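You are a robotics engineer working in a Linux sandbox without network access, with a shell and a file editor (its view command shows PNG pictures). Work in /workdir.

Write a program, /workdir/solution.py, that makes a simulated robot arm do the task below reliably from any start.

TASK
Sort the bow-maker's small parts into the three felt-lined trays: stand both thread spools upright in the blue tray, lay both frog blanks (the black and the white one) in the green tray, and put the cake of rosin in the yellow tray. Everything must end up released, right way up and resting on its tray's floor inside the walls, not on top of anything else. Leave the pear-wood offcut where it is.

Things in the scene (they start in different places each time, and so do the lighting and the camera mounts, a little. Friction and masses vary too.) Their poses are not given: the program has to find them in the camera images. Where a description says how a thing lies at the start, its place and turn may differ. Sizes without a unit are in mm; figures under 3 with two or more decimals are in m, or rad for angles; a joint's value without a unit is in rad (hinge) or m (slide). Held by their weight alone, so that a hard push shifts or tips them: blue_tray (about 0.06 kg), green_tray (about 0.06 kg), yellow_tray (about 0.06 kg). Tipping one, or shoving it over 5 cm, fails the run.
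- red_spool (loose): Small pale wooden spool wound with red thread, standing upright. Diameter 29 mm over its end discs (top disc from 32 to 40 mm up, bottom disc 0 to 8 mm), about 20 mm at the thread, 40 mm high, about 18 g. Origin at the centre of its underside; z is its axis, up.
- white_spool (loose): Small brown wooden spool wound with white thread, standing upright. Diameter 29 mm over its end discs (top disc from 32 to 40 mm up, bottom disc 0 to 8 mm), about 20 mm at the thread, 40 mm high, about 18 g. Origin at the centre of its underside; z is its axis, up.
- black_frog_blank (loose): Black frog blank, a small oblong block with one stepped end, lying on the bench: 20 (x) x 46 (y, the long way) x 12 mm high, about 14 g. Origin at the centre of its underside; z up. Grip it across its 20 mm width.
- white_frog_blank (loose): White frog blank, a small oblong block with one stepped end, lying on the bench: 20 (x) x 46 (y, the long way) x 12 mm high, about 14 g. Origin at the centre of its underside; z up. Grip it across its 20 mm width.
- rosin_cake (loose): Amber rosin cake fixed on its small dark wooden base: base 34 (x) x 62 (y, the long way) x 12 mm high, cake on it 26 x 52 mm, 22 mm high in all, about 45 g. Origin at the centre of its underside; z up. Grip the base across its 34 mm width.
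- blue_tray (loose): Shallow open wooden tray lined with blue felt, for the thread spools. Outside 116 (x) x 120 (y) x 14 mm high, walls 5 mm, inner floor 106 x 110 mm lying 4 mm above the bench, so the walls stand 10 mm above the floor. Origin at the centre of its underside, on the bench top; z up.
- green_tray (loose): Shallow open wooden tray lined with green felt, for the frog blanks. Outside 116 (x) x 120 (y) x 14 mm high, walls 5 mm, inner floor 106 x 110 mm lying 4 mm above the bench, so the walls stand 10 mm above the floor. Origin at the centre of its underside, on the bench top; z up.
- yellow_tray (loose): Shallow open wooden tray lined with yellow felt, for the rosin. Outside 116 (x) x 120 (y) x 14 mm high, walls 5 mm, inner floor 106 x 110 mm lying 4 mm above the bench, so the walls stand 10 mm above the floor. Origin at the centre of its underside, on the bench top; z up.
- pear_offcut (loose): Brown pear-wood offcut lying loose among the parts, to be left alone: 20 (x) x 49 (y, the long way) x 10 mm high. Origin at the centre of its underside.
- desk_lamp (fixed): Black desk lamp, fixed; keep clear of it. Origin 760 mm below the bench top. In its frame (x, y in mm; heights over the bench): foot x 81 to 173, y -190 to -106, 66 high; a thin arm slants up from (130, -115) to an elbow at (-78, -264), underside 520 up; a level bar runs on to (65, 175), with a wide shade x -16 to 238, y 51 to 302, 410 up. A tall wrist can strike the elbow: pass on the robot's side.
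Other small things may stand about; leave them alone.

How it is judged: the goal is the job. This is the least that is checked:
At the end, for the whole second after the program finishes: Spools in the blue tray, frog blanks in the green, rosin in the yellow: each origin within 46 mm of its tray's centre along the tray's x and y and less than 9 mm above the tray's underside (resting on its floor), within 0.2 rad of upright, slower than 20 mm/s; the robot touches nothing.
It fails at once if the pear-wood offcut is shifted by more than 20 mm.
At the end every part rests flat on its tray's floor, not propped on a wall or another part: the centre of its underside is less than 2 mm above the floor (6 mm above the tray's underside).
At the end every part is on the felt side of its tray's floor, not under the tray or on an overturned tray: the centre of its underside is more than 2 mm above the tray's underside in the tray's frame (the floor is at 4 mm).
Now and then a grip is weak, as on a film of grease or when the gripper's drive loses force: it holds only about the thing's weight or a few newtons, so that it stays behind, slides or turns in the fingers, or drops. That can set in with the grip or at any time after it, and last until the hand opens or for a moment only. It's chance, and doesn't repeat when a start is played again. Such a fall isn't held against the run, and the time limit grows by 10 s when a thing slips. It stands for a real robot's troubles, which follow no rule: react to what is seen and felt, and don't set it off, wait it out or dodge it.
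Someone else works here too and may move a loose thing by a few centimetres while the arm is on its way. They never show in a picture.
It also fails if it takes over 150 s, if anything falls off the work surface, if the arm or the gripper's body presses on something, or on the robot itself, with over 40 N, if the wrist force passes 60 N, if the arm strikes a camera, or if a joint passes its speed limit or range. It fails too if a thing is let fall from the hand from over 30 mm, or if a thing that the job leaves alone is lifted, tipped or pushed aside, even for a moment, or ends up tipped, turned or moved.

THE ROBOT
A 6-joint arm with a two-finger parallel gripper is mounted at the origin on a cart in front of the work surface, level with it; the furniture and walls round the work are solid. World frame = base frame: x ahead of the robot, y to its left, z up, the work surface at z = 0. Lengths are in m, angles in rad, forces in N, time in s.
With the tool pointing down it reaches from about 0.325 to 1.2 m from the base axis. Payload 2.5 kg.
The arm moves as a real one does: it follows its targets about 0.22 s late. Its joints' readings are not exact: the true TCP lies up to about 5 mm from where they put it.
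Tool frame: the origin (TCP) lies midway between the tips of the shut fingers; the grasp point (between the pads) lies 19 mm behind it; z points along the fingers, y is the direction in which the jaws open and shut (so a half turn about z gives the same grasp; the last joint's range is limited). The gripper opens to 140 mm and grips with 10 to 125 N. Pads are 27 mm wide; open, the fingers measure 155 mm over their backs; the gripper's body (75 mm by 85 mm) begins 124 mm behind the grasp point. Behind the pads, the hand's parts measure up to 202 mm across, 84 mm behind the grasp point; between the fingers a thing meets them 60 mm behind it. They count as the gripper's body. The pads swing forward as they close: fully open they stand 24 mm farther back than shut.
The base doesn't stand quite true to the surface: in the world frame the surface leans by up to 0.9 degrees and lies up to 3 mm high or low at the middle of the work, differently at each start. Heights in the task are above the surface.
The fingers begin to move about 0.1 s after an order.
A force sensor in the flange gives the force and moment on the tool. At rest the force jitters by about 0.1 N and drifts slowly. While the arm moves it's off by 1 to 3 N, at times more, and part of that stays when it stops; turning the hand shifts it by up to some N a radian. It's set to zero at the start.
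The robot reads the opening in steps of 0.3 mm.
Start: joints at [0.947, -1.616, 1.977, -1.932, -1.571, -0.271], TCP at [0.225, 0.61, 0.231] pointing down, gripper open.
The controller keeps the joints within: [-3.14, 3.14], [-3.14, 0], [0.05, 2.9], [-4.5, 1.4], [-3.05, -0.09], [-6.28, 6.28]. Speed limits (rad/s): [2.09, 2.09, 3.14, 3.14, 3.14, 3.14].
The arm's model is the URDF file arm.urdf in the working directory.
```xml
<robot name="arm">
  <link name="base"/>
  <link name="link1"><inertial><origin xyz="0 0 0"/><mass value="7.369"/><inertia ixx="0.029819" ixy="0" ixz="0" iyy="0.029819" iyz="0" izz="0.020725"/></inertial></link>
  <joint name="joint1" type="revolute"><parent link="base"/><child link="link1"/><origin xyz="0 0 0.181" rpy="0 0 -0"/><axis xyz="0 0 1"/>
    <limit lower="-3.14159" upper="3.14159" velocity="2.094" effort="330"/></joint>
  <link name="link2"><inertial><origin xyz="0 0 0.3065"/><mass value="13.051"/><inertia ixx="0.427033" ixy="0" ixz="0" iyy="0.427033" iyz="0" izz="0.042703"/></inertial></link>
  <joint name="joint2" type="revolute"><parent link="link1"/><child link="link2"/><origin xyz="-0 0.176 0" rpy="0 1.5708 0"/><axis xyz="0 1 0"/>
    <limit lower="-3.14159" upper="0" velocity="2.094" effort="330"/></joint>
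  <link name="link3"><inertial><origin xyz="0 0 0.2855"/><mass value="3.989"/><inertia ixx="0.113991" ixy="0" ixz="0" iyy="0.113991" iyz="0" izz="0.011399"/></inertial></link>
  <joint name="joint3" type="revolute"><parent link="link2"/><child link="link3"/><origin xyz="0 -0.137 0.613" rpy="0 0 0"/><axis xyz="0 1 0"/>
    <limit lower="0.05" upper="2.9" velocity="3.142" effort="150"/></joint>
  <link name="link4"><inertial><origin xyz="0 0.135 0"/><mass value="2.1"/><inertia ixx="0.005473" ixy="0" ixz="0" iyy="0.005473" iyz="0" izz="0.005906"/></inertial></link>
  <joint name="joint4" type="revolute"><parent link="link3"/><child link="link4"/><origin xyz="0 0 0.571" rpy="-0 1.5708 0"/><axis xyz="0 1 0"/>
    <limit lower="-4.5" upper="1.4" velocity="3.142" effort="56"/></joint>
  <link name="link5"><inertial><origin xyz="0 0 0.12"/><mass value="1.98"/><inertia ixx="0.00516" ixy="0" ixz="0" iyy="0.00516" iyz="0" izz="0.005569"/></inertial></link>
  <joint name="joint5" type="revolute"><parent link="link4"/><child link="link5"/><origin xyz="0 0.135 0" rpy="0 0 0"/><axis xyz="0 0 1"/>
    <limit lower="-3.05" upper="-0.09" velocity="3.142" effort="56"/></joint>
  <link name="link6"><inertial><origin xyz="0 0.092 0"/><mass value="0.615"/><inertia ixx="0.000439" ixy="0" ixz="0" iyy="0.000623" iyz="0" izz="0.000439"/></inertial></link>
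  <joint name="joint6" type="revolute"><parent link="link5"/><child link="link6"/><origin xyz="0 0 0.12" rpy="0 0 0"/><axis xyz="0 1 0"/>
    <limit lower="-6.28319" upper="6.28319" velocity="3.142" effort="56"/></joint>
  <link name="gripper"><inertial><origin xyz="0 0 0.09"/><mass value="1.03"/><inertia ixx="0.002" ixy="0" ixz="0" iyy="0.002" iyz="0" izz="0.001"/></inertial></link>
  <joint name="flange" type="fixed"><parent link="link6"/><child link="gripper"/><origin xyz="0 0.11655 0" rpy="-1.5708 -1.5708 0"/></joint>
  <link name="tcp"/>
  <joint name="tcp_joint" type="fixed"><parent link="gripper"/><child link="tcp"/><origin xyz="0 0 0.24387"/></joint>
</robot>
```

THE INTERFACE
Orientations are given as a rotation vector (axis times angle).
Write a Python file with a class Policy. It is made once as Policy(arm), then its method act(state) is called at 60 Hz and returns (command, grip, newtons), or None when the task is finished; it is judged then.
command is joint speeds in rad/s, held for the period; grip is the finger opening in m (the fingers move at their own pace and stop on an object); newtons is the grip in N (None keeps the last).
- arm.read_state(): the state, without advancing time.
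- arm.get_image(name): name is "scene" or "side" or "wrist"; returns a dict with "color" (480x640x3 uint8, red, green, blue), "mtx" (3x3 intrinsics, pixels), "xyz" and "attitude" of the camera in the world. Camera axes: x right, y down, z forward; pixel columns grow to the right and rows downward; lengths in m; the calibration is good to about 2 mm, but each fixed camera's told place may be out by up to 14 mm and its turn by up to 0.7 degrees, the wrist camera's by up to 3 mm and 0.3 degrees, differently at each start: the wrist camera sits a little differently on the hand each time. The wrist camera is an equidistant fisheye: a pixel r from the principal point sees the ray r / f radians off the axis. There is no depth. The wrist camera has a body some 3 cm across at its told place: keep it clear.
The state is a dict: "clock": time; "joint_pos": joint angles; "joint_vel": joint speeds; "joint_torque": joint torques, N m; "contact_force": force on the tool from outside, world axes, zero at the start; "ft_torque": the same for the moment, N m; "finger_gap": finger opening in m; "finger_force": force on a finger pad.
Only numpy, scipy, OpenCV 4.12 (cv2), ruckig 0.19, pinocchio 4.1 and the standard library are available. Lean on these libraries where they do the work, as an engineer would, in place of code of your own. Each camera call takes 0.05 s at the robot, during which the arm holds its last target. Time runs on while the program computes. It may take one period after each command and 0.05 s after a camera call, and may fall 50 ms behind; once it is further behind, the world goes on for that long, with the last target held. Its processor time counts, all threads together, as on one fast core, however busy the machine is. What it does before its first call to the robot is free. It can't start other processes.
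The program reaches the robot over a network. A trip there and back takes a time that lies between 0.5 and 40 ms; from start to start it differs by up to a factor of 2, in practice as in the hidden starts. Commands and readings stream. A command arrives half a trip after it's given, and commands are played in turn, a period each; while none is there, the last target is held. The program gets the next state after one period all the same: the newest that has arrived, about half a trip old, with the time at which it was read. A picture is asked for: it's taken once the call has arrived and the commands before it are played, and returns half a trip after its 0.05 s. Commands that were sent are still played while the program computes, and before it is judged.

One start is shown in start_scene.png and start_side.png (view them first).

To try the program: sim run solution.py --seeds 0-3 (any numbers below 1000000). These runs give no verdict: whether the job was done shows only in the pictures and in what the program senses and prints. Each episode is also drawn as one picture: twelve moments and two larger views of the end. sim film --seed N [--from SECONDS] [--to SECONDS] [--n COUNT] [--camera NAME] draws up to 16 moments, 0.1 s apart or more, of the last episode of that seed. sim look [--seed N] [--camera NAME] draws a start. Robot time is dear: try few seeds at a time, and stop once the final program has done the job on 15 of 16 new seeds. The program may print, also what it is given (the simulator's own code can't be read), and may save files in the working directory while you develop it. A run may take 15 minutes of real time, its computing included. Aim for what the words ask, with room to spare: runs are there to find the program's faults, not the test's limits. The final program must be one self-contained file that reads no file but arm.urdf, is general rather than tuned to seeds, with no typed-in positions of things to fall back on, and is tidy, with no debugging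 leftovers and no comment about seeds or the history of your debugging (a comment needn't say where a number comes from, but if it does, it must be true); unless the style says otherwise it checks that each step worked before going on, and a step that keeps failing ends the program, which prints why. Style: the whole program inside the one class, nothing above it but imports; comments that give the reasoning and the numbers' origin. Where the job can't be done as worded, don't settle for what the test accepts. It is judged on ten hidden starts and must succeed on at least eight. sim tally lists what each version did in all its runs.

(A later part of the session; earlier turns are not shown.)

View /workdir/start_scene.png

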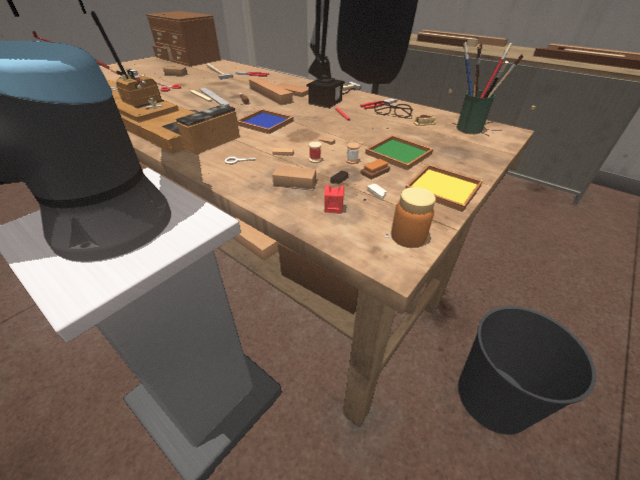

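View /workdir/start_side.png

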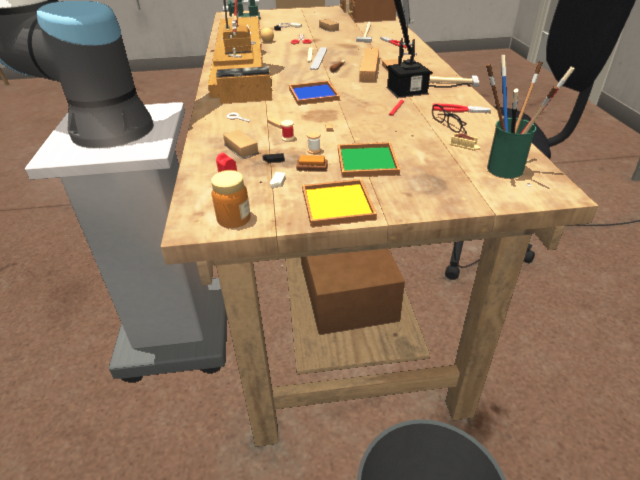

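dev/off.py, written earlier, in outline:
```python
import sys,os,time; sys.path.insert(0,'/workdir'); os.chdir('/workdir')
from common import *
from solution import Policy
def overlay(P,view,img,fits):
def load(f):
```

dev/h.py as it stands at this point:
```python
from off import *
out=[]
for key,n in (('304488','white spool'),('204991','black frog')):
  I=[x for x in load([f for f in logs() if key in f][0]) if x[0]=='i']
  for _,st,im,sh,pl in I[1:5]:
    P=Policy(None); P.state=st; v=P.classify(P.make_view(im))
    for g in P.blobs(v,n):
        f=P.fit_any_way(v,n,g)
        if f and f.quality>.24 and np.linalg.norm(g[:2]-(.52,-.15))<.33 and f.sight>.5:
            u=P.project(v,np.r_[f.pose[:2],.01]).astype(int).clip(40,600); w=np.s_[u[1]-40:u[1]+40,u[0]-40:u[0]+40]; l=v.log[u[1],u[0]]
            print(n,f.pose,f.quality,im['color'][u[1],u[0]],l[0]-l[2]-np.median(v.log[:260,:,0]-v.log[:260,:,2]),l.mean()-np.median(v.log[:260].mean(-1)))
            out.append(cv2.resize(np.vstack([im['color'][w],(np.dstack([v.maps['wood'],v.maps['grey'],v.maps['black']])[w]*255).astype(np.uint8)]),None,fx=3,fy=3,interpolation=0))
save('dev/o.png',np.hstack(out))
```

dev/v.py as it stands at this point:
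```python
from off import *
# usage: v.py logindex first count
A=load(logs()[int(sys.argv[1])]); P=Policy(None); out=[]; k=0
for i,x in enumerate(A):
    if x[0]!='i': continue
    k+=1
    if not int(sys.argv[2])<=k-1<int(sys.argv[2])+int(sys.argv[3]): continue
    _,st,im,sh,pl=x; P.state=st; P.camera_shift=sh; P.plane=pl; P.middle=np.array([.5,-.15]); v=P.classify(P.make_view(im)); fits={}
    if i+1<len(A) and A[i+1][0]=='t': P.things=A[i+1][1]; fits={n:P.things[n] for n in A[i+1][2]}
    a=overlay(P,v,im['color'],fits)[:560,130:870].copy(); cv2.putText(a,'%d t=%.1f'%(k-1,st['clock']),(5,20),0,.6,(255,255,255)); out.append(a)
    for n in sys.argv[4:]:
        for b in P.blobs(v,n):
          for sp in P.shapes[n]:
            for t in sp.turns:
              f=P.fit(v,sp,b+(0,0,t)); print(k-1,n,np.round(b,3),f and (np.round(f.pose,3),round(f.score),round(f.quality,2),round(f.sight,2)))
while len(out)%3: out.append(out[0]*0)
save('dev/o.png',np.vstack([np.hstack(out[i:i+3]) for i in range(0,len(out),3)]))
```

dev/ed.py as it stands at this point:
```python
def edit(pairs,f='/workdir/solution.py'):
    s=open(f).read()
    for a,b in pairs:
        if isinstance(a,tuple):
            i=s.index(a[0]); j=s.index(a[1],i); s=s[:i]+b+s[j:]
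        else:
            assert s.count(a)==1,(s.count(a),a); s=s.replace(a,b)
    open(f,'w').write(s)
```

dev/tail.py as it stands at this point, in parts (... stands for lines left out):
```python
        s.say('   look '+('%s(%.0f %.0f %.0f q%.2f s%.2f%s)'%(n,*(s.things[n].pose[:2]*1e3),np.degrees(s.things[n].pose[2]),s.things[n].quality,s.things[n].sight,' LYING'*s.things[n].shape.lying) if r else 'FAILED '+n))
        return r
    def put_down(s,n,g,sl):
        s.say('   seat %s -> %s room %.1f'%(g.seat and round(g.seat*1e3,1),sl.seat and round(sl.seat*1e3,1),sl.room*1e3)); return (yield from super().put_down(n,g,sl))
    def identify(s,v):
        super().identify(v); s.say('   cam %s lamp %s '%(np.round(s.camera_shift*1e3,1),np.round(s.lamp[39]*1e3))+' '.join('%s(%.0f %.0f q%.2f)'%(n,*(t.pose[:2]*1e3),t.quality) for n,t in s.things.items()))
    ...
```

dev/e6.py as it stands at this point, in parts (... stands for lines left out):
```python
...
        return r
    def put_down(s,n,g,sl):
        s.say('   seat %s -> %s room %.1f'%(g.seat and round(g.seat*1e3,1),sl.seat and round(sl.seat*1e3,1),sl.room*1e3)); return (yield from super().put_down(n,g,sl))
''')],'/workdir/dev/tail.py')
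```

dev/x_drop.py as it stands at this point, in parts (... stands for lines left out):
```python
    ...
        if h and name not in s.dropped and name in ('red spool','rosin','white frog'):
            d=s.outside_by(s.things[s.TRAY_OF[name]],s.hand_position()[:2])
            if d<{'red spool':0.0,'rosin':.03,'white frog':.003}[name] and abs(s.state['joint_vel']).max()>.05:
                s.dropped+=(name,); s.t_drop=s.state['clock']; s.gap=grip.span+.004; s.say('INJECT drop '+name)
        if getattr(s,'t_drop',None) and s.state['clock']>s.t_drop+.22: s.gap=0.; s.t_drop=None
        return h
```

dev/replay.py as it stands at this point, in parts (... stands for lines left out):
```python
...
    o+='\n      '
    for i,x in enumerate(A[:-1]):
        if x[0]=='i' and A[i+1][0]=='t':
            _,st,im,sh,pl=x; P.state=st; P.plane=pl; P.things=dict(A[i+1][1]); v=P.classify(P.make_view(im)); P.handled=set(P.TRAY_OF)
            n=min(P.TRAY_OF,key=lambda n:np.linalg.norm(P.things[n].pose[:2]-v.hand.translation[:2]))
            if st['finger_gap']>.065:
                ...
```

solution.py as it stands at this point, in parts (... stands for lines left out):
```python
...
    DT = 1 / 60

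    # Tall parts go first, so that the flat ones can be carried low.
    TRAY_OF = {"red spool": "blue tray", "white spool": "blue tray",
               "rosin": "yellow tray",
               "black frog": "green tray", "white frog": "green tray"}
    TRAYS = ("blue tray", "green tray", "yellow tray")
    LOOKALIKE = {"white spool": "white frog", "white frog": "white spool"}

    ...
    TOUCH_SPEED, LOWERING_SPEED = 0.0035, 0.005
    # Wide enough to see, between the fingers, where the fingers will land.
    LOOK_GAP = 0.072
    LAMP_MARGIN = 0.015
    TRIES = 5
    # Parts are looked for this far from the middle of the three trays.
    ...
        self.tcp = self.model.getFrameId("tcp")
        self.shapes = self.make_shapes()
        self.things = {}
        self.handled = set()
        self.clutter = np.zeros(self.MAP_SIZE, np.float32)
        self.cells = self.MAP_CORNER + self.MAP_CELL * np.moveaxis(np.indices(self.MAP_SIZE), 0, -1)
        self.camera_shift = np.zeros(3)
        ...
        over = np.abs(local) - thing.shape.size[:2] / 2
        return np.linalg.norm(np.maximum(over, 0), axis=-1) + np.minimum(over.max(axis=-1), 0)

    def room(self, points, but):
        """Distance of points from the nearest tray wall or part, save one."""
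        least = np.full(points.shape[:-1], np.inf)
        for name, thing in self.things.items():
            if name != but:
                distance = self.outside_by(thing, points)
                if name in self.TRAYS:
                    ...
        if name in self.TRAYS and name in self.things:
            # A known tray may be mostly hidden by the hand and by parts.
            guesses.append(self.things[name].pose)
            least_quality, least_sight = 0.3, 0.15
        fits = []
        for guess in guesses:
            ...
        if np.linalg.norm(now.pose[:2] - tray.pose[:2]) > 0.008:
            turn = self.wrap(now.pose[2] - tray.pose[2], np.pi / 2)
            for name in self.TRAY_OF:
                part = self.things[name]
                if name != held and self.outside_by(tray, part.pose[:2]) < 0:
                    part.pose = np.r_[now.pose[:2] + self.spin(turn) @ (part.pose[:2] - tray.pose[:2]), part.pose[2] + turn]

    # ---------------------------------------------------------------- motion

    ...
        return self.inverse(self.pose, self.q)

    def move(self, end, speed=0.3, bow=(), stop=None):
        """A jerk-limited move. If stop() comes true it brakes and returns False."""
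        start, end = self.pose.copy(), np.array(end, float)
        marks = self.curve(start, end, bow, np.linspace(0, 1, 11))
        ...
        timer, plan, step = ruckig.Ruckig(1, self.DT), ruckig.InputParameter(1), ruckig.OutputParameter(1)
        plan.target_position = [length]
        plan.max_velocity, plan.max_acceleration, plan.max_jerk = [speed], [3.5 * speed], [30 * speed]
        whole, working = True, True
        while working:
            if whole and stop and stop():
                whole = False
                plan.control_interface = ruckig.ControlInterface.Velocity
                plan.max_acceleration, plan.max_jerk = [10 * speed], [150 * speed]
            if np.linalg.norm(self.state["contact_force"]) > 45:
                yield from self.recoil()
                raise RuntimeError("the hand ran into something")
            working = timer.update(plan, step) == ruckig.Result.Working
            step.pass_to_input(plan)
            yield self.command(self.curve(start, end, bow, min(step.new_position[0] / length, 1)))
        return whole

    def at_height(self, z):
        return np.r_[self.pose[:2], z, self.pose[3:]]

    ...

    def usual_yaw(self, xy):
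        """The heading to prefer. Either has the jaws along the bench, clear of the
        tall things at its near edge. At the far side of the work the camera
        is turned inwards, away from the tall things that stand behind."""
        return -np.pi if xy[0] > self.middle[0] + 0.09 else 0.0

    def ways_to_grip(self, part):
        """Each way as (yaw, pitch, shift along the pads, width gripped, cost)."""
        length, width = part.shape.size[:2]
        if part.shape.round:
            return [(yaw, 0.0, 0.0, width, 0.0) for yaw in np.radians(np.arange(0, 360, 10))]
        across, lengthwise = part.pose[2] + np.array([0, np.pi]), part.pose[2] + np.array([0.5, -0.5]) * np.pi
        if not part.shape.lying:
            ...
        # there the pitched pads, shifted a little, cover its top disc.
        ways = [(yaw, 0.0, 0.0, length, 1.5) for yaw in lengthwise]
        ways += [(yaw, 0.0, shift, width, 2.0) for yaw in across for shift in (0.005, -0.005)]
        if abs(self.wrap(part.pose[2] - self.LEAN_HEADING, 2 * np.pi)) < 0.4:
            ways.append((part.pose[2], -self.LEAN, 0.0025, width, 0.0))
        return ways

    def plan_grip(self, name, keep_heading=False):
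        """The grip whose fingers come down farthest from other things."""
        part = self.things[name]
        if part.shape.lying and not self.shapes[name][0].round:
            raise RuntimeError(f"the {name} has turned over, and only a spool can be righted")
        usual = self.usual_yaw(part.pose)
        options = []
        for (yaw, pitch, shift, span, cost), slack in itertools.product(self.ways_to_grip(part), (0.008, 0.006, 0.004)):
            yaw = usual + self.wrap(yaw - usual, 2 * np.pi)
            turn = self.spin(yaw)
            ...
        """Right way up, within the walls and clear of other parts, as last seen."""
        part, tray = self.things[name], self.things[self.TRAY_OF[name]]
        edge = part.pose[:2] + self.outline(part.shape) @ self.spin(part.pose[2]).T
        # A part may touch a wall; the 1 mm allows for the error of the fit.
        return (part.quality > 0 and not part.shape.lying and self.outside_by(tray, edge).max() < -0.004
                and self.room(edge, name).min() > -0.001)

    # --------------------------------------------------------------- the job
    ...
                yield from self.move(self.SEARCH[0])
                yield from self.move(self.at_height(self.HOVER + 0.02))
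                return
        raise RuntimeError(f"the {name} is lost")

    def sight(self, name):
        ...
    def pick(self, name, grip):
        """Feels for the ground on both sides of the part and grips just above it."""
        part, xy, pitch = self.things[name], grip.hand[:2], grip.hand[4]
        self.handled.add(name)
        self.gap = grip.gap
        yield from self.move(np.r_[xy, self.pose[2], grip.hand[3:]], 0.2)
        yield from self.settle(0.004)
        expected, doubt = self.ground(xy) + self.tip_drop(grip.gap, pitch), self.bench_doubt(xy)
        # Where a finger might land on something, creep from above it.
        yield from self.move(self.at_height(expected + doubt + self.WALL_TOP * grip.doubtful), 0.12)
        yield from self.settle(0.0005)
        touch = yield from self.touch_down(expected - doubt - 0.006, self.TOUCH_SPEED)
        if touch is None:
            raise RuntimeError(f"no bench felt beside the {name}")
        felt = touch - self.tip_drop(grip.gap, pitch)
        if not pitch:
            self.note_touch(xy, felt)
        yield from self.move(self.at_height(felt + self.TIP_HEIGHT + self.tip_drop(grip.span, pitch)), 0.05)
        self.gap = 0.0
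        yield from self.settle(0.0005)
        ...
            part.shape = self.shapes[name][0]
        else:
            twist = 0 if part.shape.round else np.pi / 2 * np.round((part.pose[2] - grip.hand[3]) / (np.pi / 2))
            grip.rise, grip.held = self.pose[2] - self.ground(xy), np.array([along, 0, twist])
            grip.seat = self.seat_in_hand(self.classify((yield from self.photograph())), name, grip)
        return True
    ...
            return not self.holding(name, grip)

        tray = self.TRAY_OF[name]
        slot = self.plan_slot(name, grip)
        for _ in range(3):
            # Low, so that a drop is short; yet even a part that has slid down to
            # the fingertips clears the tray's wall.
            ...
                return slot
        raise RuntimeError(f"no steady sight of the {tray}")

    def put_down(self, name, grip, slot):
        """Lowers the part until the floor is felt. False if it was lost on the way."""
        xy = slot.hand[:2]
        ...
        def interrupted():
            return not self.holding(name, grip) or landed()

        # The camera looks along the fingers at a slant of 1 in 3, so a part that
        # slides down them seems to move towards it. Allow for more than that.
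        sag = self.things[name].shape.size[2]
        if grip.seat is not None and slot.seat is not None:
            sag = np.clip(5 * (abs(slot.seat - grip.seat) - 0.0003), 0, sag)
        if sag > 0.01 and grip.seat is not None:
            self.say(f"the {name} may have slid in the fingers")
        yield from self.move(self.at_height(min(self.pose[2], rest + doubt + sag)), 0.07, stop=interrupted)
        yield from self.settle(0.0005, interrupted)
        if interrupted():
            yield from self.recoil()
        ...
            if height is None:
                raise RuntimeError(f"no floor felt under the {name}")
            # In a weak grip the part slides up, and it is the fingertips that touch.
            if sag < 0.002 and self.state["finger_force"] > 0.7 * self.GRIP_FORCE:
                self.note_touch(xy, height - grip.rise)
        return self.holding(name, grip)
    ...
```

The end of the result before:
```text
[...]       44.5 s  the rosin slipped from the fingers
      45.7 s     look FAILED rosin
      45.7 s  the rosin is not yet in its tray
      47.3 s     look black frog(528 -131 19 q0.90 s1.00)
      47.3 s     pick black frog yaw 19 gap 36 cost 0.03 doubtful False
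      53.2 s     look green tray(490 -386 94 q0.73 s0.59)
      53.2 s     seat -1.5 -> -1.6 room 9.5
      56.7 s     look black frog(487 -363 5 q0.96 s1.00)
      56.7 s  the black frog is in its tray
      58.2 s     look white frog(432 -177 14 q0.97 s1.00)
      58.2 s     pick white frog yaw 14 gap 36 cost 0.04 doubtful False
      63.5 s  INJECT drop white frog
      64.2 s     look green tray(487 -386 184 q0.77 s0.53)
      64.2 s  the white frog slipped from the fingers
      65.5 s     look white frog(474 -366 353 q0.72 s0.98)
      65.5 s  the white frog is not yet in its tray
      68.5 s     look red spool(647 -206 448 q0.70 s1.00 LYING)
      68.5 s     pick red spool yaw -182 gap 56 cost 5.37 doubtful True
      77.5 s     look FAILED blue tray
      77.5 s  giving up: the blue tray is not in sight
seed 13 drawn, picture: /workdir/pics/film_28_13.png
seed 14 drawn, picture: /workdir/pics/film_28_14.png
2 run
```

```bash
cd /workdir; ls dev/log | tail -4; cat > dev/h.py <<'E'
from off import *
A=load([f for f in logs() if '581359' in f][0]); I=[x for x in A if x[0]=='i']; P=Policy(None); P.camera_shift=I[1][3]; V=[]
for _,st,im,sh,pl in I[1:5]: P.state=st; V.append(P.classify(P.make_view(im)))
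P.identify(V)
for x in [x for x in A if x[0]=='s'][-200::20]+[[x for x in A if x[0]=='s'][-1]]:
    P.q=x[1]['joint_pos']; p=x[2].copy(); p[:3]=fk(P.q)[0]; print(x[1]['clock'],np.round(p,3),round(P.lamp_room([p]),3),np.round(P.data.oMi[4].translation,3),np.round(P.data.oMi[5].translation,3))
E
python3 dev/h.py; python3 dev/v.py -4 11 6; cp dev/o.png dev/o2.png; python3 dev/v.py -2 7 18
```

View /workdir/dev/o2.png

View /workdir/dev/o.png

```text
1799220581356.pkl
1799220581359.pkl
1799220901399.pkl
1799220901560.pkl
17.15 [ 0.43  -0.049  0.002  0.     0.   ] 0.137 [ 0.258 -0.105  0.363] [0.326 0.011 0.363]
17.4833 [ 0.429 -0.049  0.011  0.     0.   ] 0.133 [ 0.258 -0.105  0.371] [0.326 0.011 0.371]
17.8167 [ 0.43  -0.049  0.039  0.     0.   ] 0.12 [ 0.258 -0.105  0.399] [0.326 0.011 0.399]
18.15 [ 0.429 -0.049  0.049  0.    -0.069] 0.095 [ 0.285 -0.111  0.416] [0.349 0.008 0.416]
18.4833 [ 0.427 -0.049  0.047  0.    -0.287] 0.043 [ 0.367 -0.124  0.424] [ 0.423 -0.001  0.424]
18.8167 [ 0.422 -0.049  0.043  0.    -0.508] 0.018 [ 0.449 -0.136  0.413] [ 0.499 -0.01   0.413]
19.15 [ 0.418 -0.049  0.038  0.    -0.729] 0.001 [ 0.526 -0.146  0.384] [ 0.571 -0.018  0.384]
19.4833 [ 0.413 -0.049  0.033  0.    -0.925] -0.007 [ 0.588 -0.154  0.344] [ 0.63  -0.026  0.344]
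19.8167 [ 0.409 -0.049  0.03   0.    -0.95 ] -0.004 [ 0.591 -0.155  0.335] [ 0.634 -0.026  0.335]
20.15 [ 0.409 -0.049  0.03   0.    -0.95 ] -0.004 [ 0.591 -0.155  0.335] [ 0.634 -0.027  0.335]
20.4667 [ 0.409 -0.049  0.031  0.    -0.95 ] -0.004 [ 0.591 -0.155  0.336] [ 0.633 -0.027  0.336]
```

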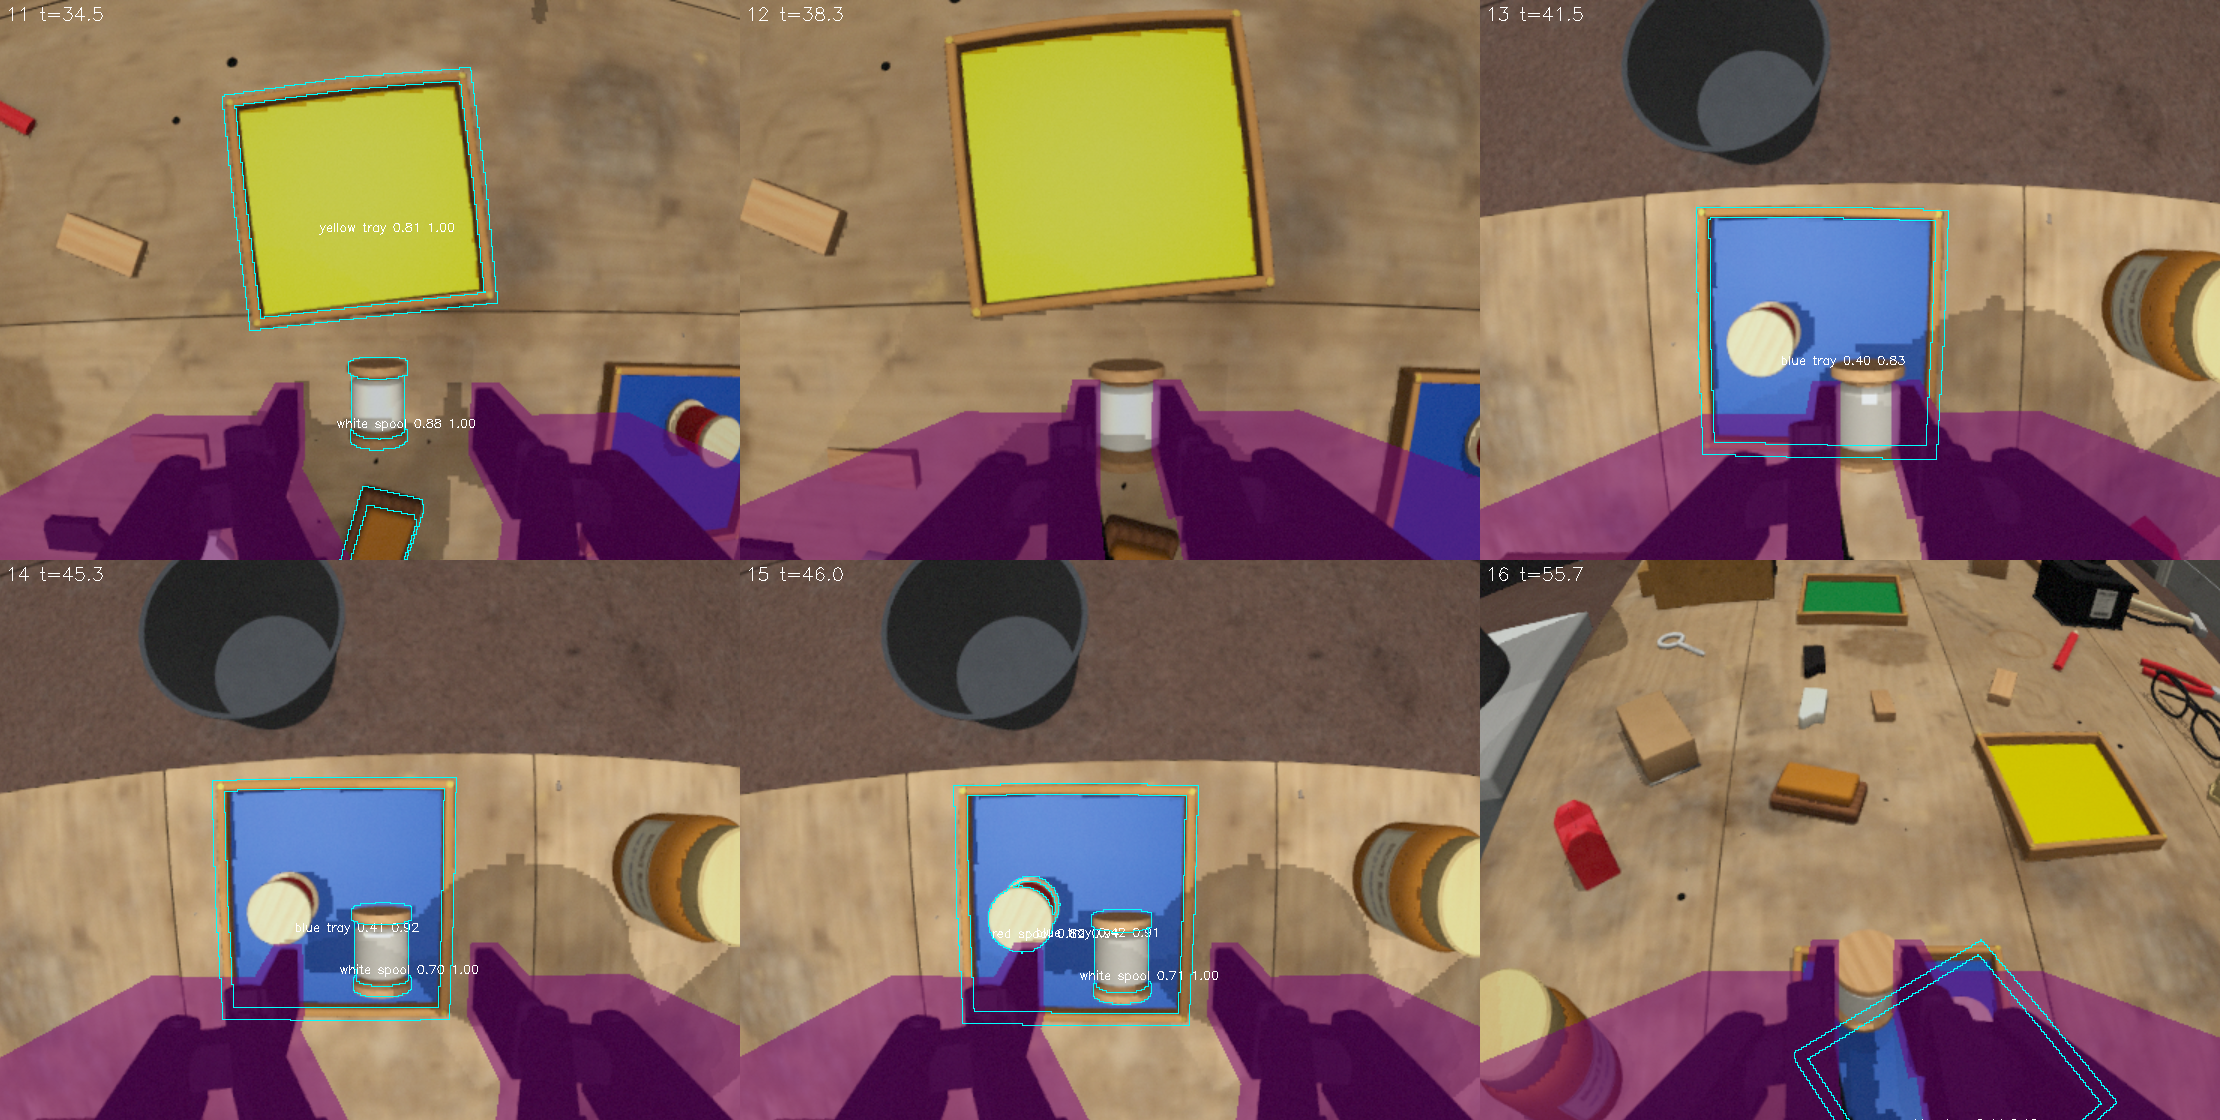

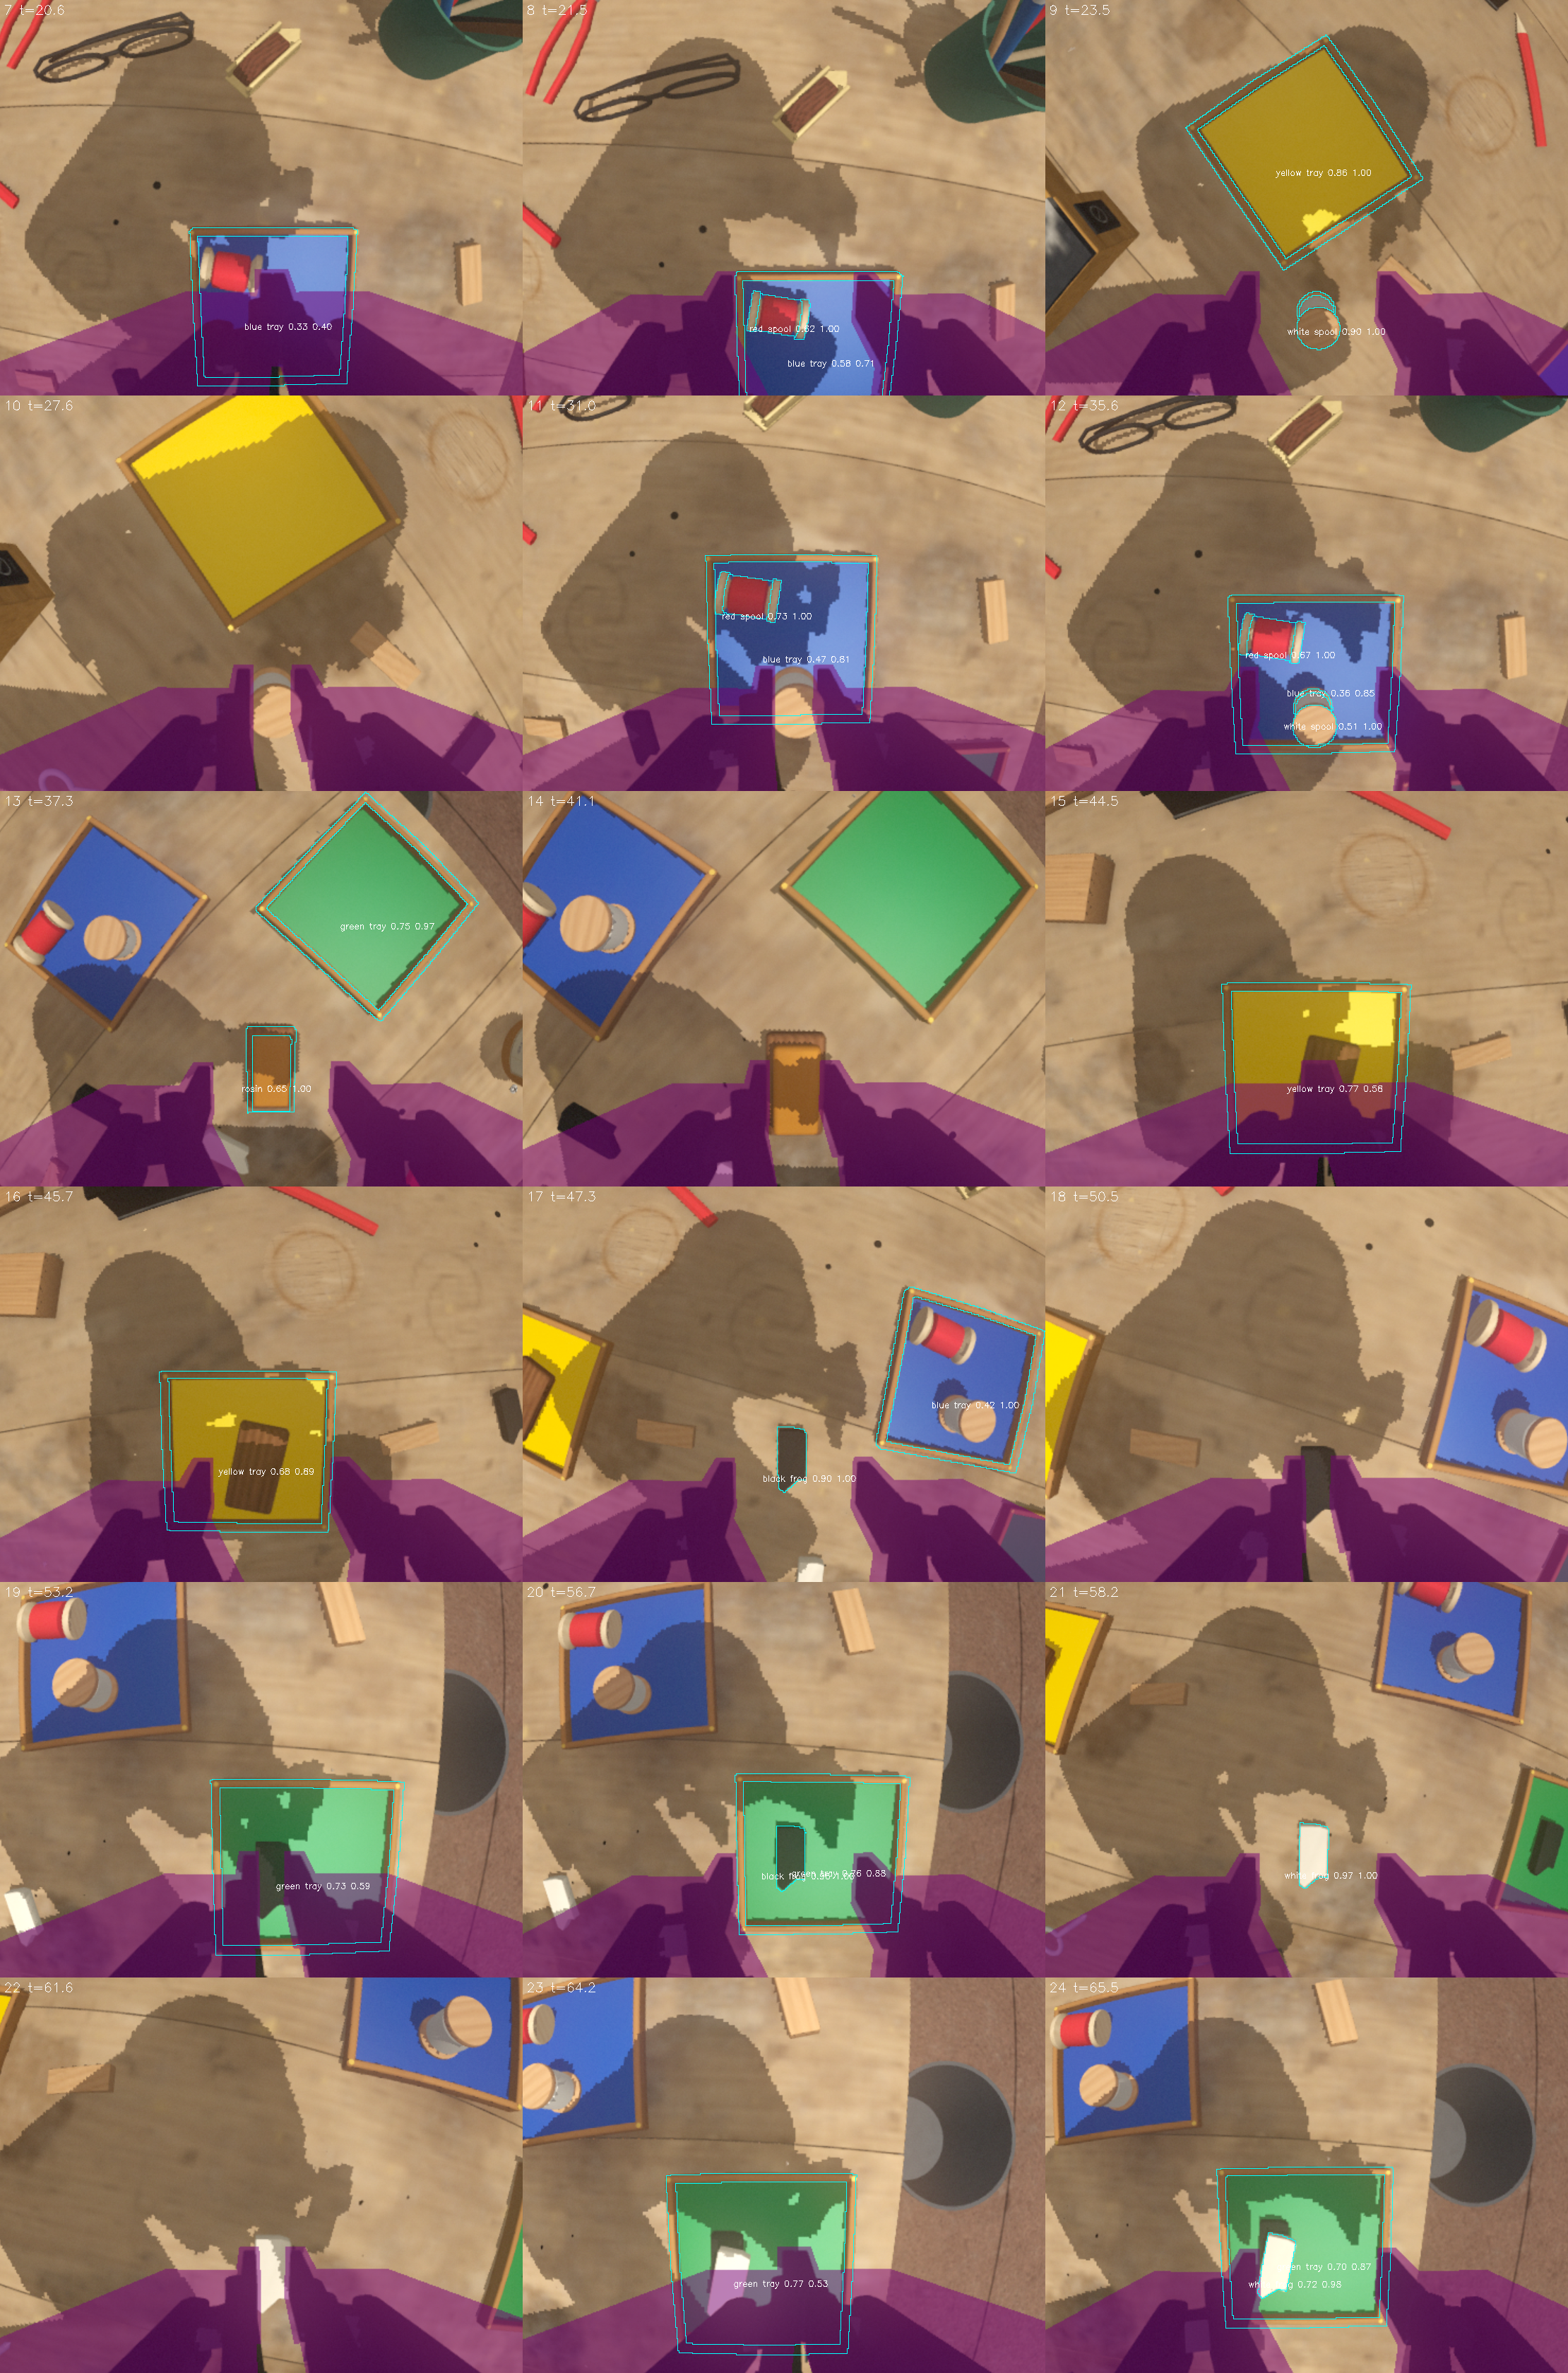

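```bash
cd /workdir; cat > dev/e11.py <<'E'
from ed import edit
edit([
("LAMP_MARGIN = 0.015","LAMP_MARGIN = 0.018"),
("        self.handled = set()\n","        self.handled = []  # The parts that have been gripped, the latest last.\n"),
("        self.handled.add(name)\n","        self.handled = [other for other in self.handled if other != name] + [name]\n"),
("def room(self, points, but):","def room(self, points, *but):"),
("wall or part, save one.","wall or part, save those named."),
("            if name != but:","            if name not in but:"),
("least_quality, least_sight = 0.3, 0.15","least_quality, least_sight = 0.2, 0.3"),
("If stop() comes true it brakes and returns False.","If stop() comes true it ends there and returns False."),
(("        whole, working = True, True","    def at_height("),'''        working = True
        while working:
            if stop and stop():
                return False
            if np.linalg.norm(self.state["contact_force"]) > 40:
                yield from self.recoil()
                raise RuntimeError("the hand ran into something")
            working = timer.update(plan, step) == ruckig.Result.Working
            step.pass_to_input(plan)
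            yield self.command(self.curve(start, end, bow, min(step.new_position[0] / length, 1)))
        return True

'''),
("""At the far side of the work the camera
        is turned inwards, away from the tall things that stand behind.\"\"\"
        return -np.pi if xy[0] > self.middle[0] + 0.09 else 0.0""","""Near the back, where the lamp and other
        tall things stand, the camera is turned inwards.\"\"\"
        return -np.pi if xy[0] > self.lamp[0, 0] - 0.17 else 0.0"""),
("    def ways_to_grip(self, part):","    def ways_to_grip(self, name):"),
("        length, width = part.shape.size[:2]\n        if part.shape.round:\n            return","        part = self.things[name]\n        length, width = part.shape.size[:2]\n        if part.shape.round:\n            return"),
("self.ways_to_grip(part)","self.ways_to_grip(name)"),
("        if abs(self.wrap(part.pose[2] - self.LEAN_HEADING, 2 * np.pi)) < 0.4:\n","        if (self.outside_by(self.things[self.TRAY_OF[name]], part.pose[:2]) < 0\n                and abs(self.wrap(part.pose[2] - self.LEAN_HEADING, 2 * np.pi)) < 0.4):\n"),
("""        # A part may touch a wall; the 1 mm allows for the error of the fit.
""","""        # Of two parts that overlap, the one released later is on top and to blame.
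        # A part may touch a wall; the 1 mm allows for the error of the fit.
        later = self.handled[self.handled.index(name):] if name in self.handled else [name]
"""),
("self.room(edge, name).min() > -0.001","self.room(edge, *later).min() > -0.001"),
("""        # Where a finger might land on something, creep from above it.
        yield from self.move(self.at_height(expected + doubt + self.WALL_TOP * grip.doubtful), 0.12)
""","""        # A dropped part may have come to rest on top of another.
        perch = max([self.things[other].shape.size[2] for other in self.TRAY_OF
                     if other != name and self.outside_by(self.things[other], part.pose[:2]) < 0], default=0.0)
        # Where a finger might land on something, creep from above it.
        yield from self.move(self.at_height(expected + doubt + max(perch, self.WALL_TOP * grip.doubtful)), 0.12)
"""),
("""        if not pitch:
            self.note_touch(xy, felt)
""","""        if perch:
            felt = max(felt, self.ground(xy) + perch)
        elif not pitch:
            self.note_touch(xy, felt)
"""),
("self.pose[2] - self.ground(xy), np.array([along","self.pose[2] - self.ground(xy) - perch, np.array([along"),
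(("        slot = self.plan_slot(name, grip)\n","    def put_down("),'''        slot, short = self.plan_slot(name, grip), 0.0
        for _ in range(4):
            xy = slot.hand[:2] - self.spin(slot.hand[3]) @ (short, 0)
            end = np.r_[xy, self.bench(xy) + self.HOVER, slot.hand[3:]]
            bow, top = self.route(end, name)
            # Low and slow, so that a drop is gentle; yet even a part that has
            # slid down to the fingertips clears the tray's wall.
            height = max(self.WALL_TOP + self.things[name].shape.size[2] + 0.004, top + grip.rise + 0.008)
            end[2] = self.bench(xy) + height + 0.5 * self.bench_doubt(xy)
            lifted = self.at_height(max(self.pose[2], self.bench(self.pose[:2]) + height))
            if not ((yield from self.move(lifted, 0.1, stop=lost)) and (yield from self.move(end, 0.16, bow, lost))):
                return None
            if slot.hand[4]:
                # A pitched hand hides the tray, but has only just left it.
                slot.sag = 0.008
                return slot
            view = yield from self.look(tray, held=name)
            if lost():
                return None
            if not view:
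                # From short of the tray, the hand hides less of it.
                short = 0.05
                continue
            slot = self.plan_slot(name, grip, keep_heading=True)
            off = slot.hand - self.pose
            if np.linalg.norm(off[:2]) < 0.012 + short and abs(off[3]) < 0.2:
                slot.sag = self.sag(view, name, grip)
                return slot
        raise RuntimeError(f"no steady sight of the {tray}")

    def sag(self, view, name, grip):
        """How far the part may have slid down in the fingers since it was gripped."""
        height, seat = self.things[name].shape.size[2], self.seat_in_hand(view, name, grip)
        if seat is None or grip.seat is None:
            return height
        # The camera looks along the fingers at a slant of 1 in 3, so a part that
        # slides down them seems to move towards it. Allow for more than that.
        return np.clip(5 * (abs(seat - grip.seat) - 0.0003), 0, height)

'''),
(("        # The camera looks along the fingers at a slant of 1 in 3, so a part that\n        # slides down them seems to move towards it. Allow for more than that.\n        sag =","        yield from self.settle(0.0005, interrupted)"),'''        yield from self.move(self.at_height(min(self.pose[2], rest + doubt + slot.sag)), 0.07, stop=interrupted)
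'''),
("if sag < 0.002 and self.state","if slot.sag < 0.002 and self.state"),
('f"the {name} is lost"','f"cannot find the {name} in any way it could be gripped"'),
])
edit([("s.say('   seat %s -> %s room %.1f'%(g.seat and round(g.seat*1e3,1),sl.seat and round(sl.seat*1e3,1),sl.room*1e3))","s.say('   sag %.1f room %.1f yaw %.0f'%(sl.sag*1e3,sl.room*1e3,np.degrees(sl.hand[3])))")],'/workdir/dev/tail.py')
E
cd dev; python3 e11.py; cd ..; sed -i "s/P.handled=set(P.TRAY_OF)/P.handled=list(P.TRAY_OF)/" dev/replay.py
cat > dev/x_drop.py <<'E'
    # fault injection: let go at assorted moments, once per part; hide one part from the survey
    dropped=(); t0=None; t_drop=None
    def identify(s,v):
        super().identify(v); del s.things['rosin']
    def holding(s,name,grip):
        h=super().holding(name,grip); t=s.state['clock']
        if h and name not in s.dropped and name!='white frog':
            s.t0=s.t0 or t
            if t>s.t0+{'red spool':1.9,'white spool':.3,'rosin':1.5,'black frog':2.0}[name]:
                s.dropped+=(name,); s.t_drop=t; s.t0=None; s.gap=grip.span+.004; s.say('INJECT drop '+name)
        if s.t_drop and t>s.t_drop+.25: s.gap=0.; s.t_drop=None
        return h
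E
(cat solution.py dev/tail.py dev/x_drop.py > dev/dr.py; cat solution.py dev/tail.py dev/x_tip.py > dev/tp.py)
sim run dev/tp.py --seeds 6 > dev/out3.txt 2>&1; sim run dev/dr.py --seeds 14-15 > dev/out4.txt 2>&1; cut -c1-200 dev/out3.txt | tail -22;  grep -v -E 'touch|gap [0-9.]+ F' dev/out4.txt | cut -c1-200
```

```text
      28.3 s     sag 0.0 room 16.5 yaw -1
      31.1 s     touch -0.7 doubt 3.0
      32.9 s     look red spool(502 -404 97 q0.91 s1.00)
      32.9 s  the red spool is in its tray
      34.3 s     look white spool(523 -218 361 q0.88 s1.00 LYING)
      34.3 s     pick white spool yaw 1 gap 45 cost 2.00 doubtful False
      37.1 s     touch -0.0 doubt 1.8
      38.1 s     gap 25.1 F 9.5
      41.7 s     look blue tray(479 -403 89 q0.40 s0.83)
      41.7 s     sag 0.0 room 3.0 yaw -91
      44.0 s     touch 0.0 doubt 1.9
      45.5 s     look white spool(457 -381 270 q0.70 s1.00 LYING)
      45.5 s  the white spool is not yet in its tray
      46.3 s     look white spool(457 -381 269 q0.70 s1.00 LYING)
      46.3 s     pick white spool yaw -91 gap 37 cost 0.76 doubtful False
      50.8 s     gap 26.0 F 10.6
      56.5 s     sag 8.0 room 2.6 yaw 89
      61.8 s     look white spool(458 -383 7 q0.84 s1.00)
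      61.8 s  the white spool is in its tray
      61.8 s  all five parts are in their trays
seed 6 drawn, picture: /workdir/pics/film_29_6.png
1 run
seed 14: ran (69.91 s, 0.94 s of it while the program computed)
  peaks (forces smoothed over 0.04 s; joint_speed as a share of its limit): {'wrist_N': 23.21, 'joint_speed': 0.57}
  printed:
    dev/log/1799221680786.pkl
       8.7 s  searching for the rosin
      12.7 s     look red spool(461 -76 100 q0.83 s1.00)
      12.7 s     pick red spool yaw 0 gap 45 cost 0.00 doubtful False
      20.9 s  INJECT drop red spool
      21.4 s  the red spool slipped from the fingers
      22.5 s     look red spool(530 -97 281 q0.65 s0.99 LYING)
      22.5 s  the red spool is not yet in its tray
      24.2 s     look white spool(453 -8 136 q0.95 s1.00)
      24.2 s     pick white spool yaw 40 gap 45 cost 0.06 doubtful False
      28.7 s  INJECT drop white spool
      34.4 s     look blue tray(622 -240 97 q0.53 s0.57)
      34.4 s     sag 22.4 room 16.5 yaw -173
      38.5 s     look white spool(601 -245 99 q0.71 s1.00)
      38.5 s  the white spool is in its tray
      40.8 s     look rosin(456 -248 135 q0.66 s1.00)
      40.8 s     pick rosin yaw -45 gap 50 cost 0.06 doubtful False
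      46.0 s  INJECT drop rosin
      46.5 s  the rosin slipped from the fingers
      48.3 s     look rosin(466 -191 140 q0.60 s1.00)
      48.3 s  the rosin is not yet in its tray
      49.6 s     look black frog(527 -133 18 q0.85 s1.00)
      49.6 s     pick black frog yaw -72 gap 62 cost 1.99 doubtful False
      55.0 s  INJECT drop black frog
      55.5 s  the black frog slipped from the fingers
      57.2 s     look black frog(497 -235 78 q0.94 s0.65)
      57.2 s  the black frog is not yet in its tray
      58.6 s     look FAILED white frog
      59.5 s     look FAILED white frog
      59.5 s  searching for the white frog
      63.5 s     look FAILED white frog
      64.4 s     look FAILED white frog
      64.4 s  searching for the white frog
      68.5 s     look FAILED white frog
      68.5 s  giving up: no steady sight of the white frog
seed 15: ran (129.7 s, 2.6 s of it while the program computed)
  peaks (forces smoothed over 0.04 s; joint_speed as a share of its limit): {'wrist_N': 23.65, 'joint_speed': 0.58}
  printed:
    dev/log/1799221682041.pkl
       8.8 s  searching for the rosin
      12.7 s     look red spool(441 -28 99 q0.85 s1.00)
      12.7 s     pick red spool yaw 0 gap 45 cost 0.00 doubtful False
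      21.5 s  INJECT drop red spool
      22.0 s     look blue tray(508 77 173 q0.67 s0.75)
      22.0 s  the red spool slipped from the fingers
      22.9 s     look red spool(538 79 316 q0.81 s1.00 LYING)
      22.9 s  the red spool is not yet in its tray
      24.8 s     look white spool(396 -258 94 q0.81 s1.00)
      24.8 s     pick white spool yaw -10 gap 45 cost 0.02 doubtful False
      30.8 s  INJECT drop white spool
      34.8 s     look blue tray(508 77 173 q0.57 s0.79)
      34.8 s     sag 24.9 room 12.8 yaw -7
      39.2 s     look white spool(484 80 91 q0.77 s1.00)
      39.2 s  the white spool is in its tray
      41.2 s     look rosin(507 -210 31 q0.82 s1.00)
      41.2 s     pick rosin yaw 31 gap 50 cost 0.05 doubtful False
      46.5 s  INJECT drop rosin
      47.0 s  the rosin slipped from the fingers
      48.5 s     look rosin(531 -204 10 q0.81 s1.00)
      48.5 s  the rosin is not yet in its tray
      49.7 s     look black frog(434 -176 130 q0.97 s1.00)
      49.7 s     pick black frog yaw -50 gap 36 cost 0.08 doubtful False
      55.1 s  INJECT drop black frog
      55.6 s  the black frog slipped from the fingers
      57.3 s     look black frog(485 -290 157 q0.96 s0.95)
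      57.3 s  the black frog is not yet in its tray
      59.0 s     look white frog(478 -92 44 q0.98 s1.00)
      59.0 s     pick white frog yaw 44 gap 36 cost 0.07 doubtful False
      66.2 s     look green tray(538 -382 178 q0.73 s0.62)
      66.2 s     sag 3.0 room 7.5 yaw -2
      70.3 s     look white frog(540 -359 358 q0.99 s1.00)
      70.3 s  the white frog is in its tray
      72.8 s     look red spool(538 79 316 q0.80 s1.00 LYING)
      72.8 s     pick red spool yaw -44 gap 37 cost 2.70 doubtful False
      79.0 s     look blue tray(512 76 263 q0.53 s0.70)
      79.0 s     sag 0.0 room 3.0 yaw -97
      83.2 s     look red spool(534 73 262 q0.82 s1.00 LYING)
      83.2 s  the red spool is not yet in its tray
      85.7 s     look rosin(531 -204 12 q0.85 s1.00)
      85.7 s     pick rosin yaw 12 gap 50 cost 0.02 doubtful False
      94.2 s     look yellow tray(634 -218 97 q0.60 s0.67)
      94.2 s     sag 0.3 room 22.0 yaw -173
      97.7 s     look rosin(634 -219 6 q0.60 s1.00)
      97.7 s  the rosin is in its tray
     100.1 s     look black frog(485 -290 159 q0.97 s1.00)
     100.1 s     pick black frog yaw -21 gap 36 cost 0.42 doubtful False
     106.3 s     look green tray(538 -383 178 q0.67 s0.66)
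     106.3 s     sag 0.0 room 7.5 yaw -2
     109.2 s     look black frog(538 -405 178 q0.96 s1.00)
     109.2 s  the black frog is in its tray
     112.2 s     look red spool(534 73 262 q0.83 s1.00 LYING)
     112.2 s     pick red spool yaw -98 gap 37 cost 0.70 doubtful False
     122.7 s     sag 8.0 room 3.0 yaw 83
     128.1 s     look red spool(532 69 177 q0.89 s1.00)
     128.1 s  the red spool is in its tray
     128.1 s  all five parts are in their trays
seed 14 drawn, picture: /workdir/pics/film_31_14.png
seed 15 drawn, picture: /workdir/pics/film_31_15.png
2 run
```

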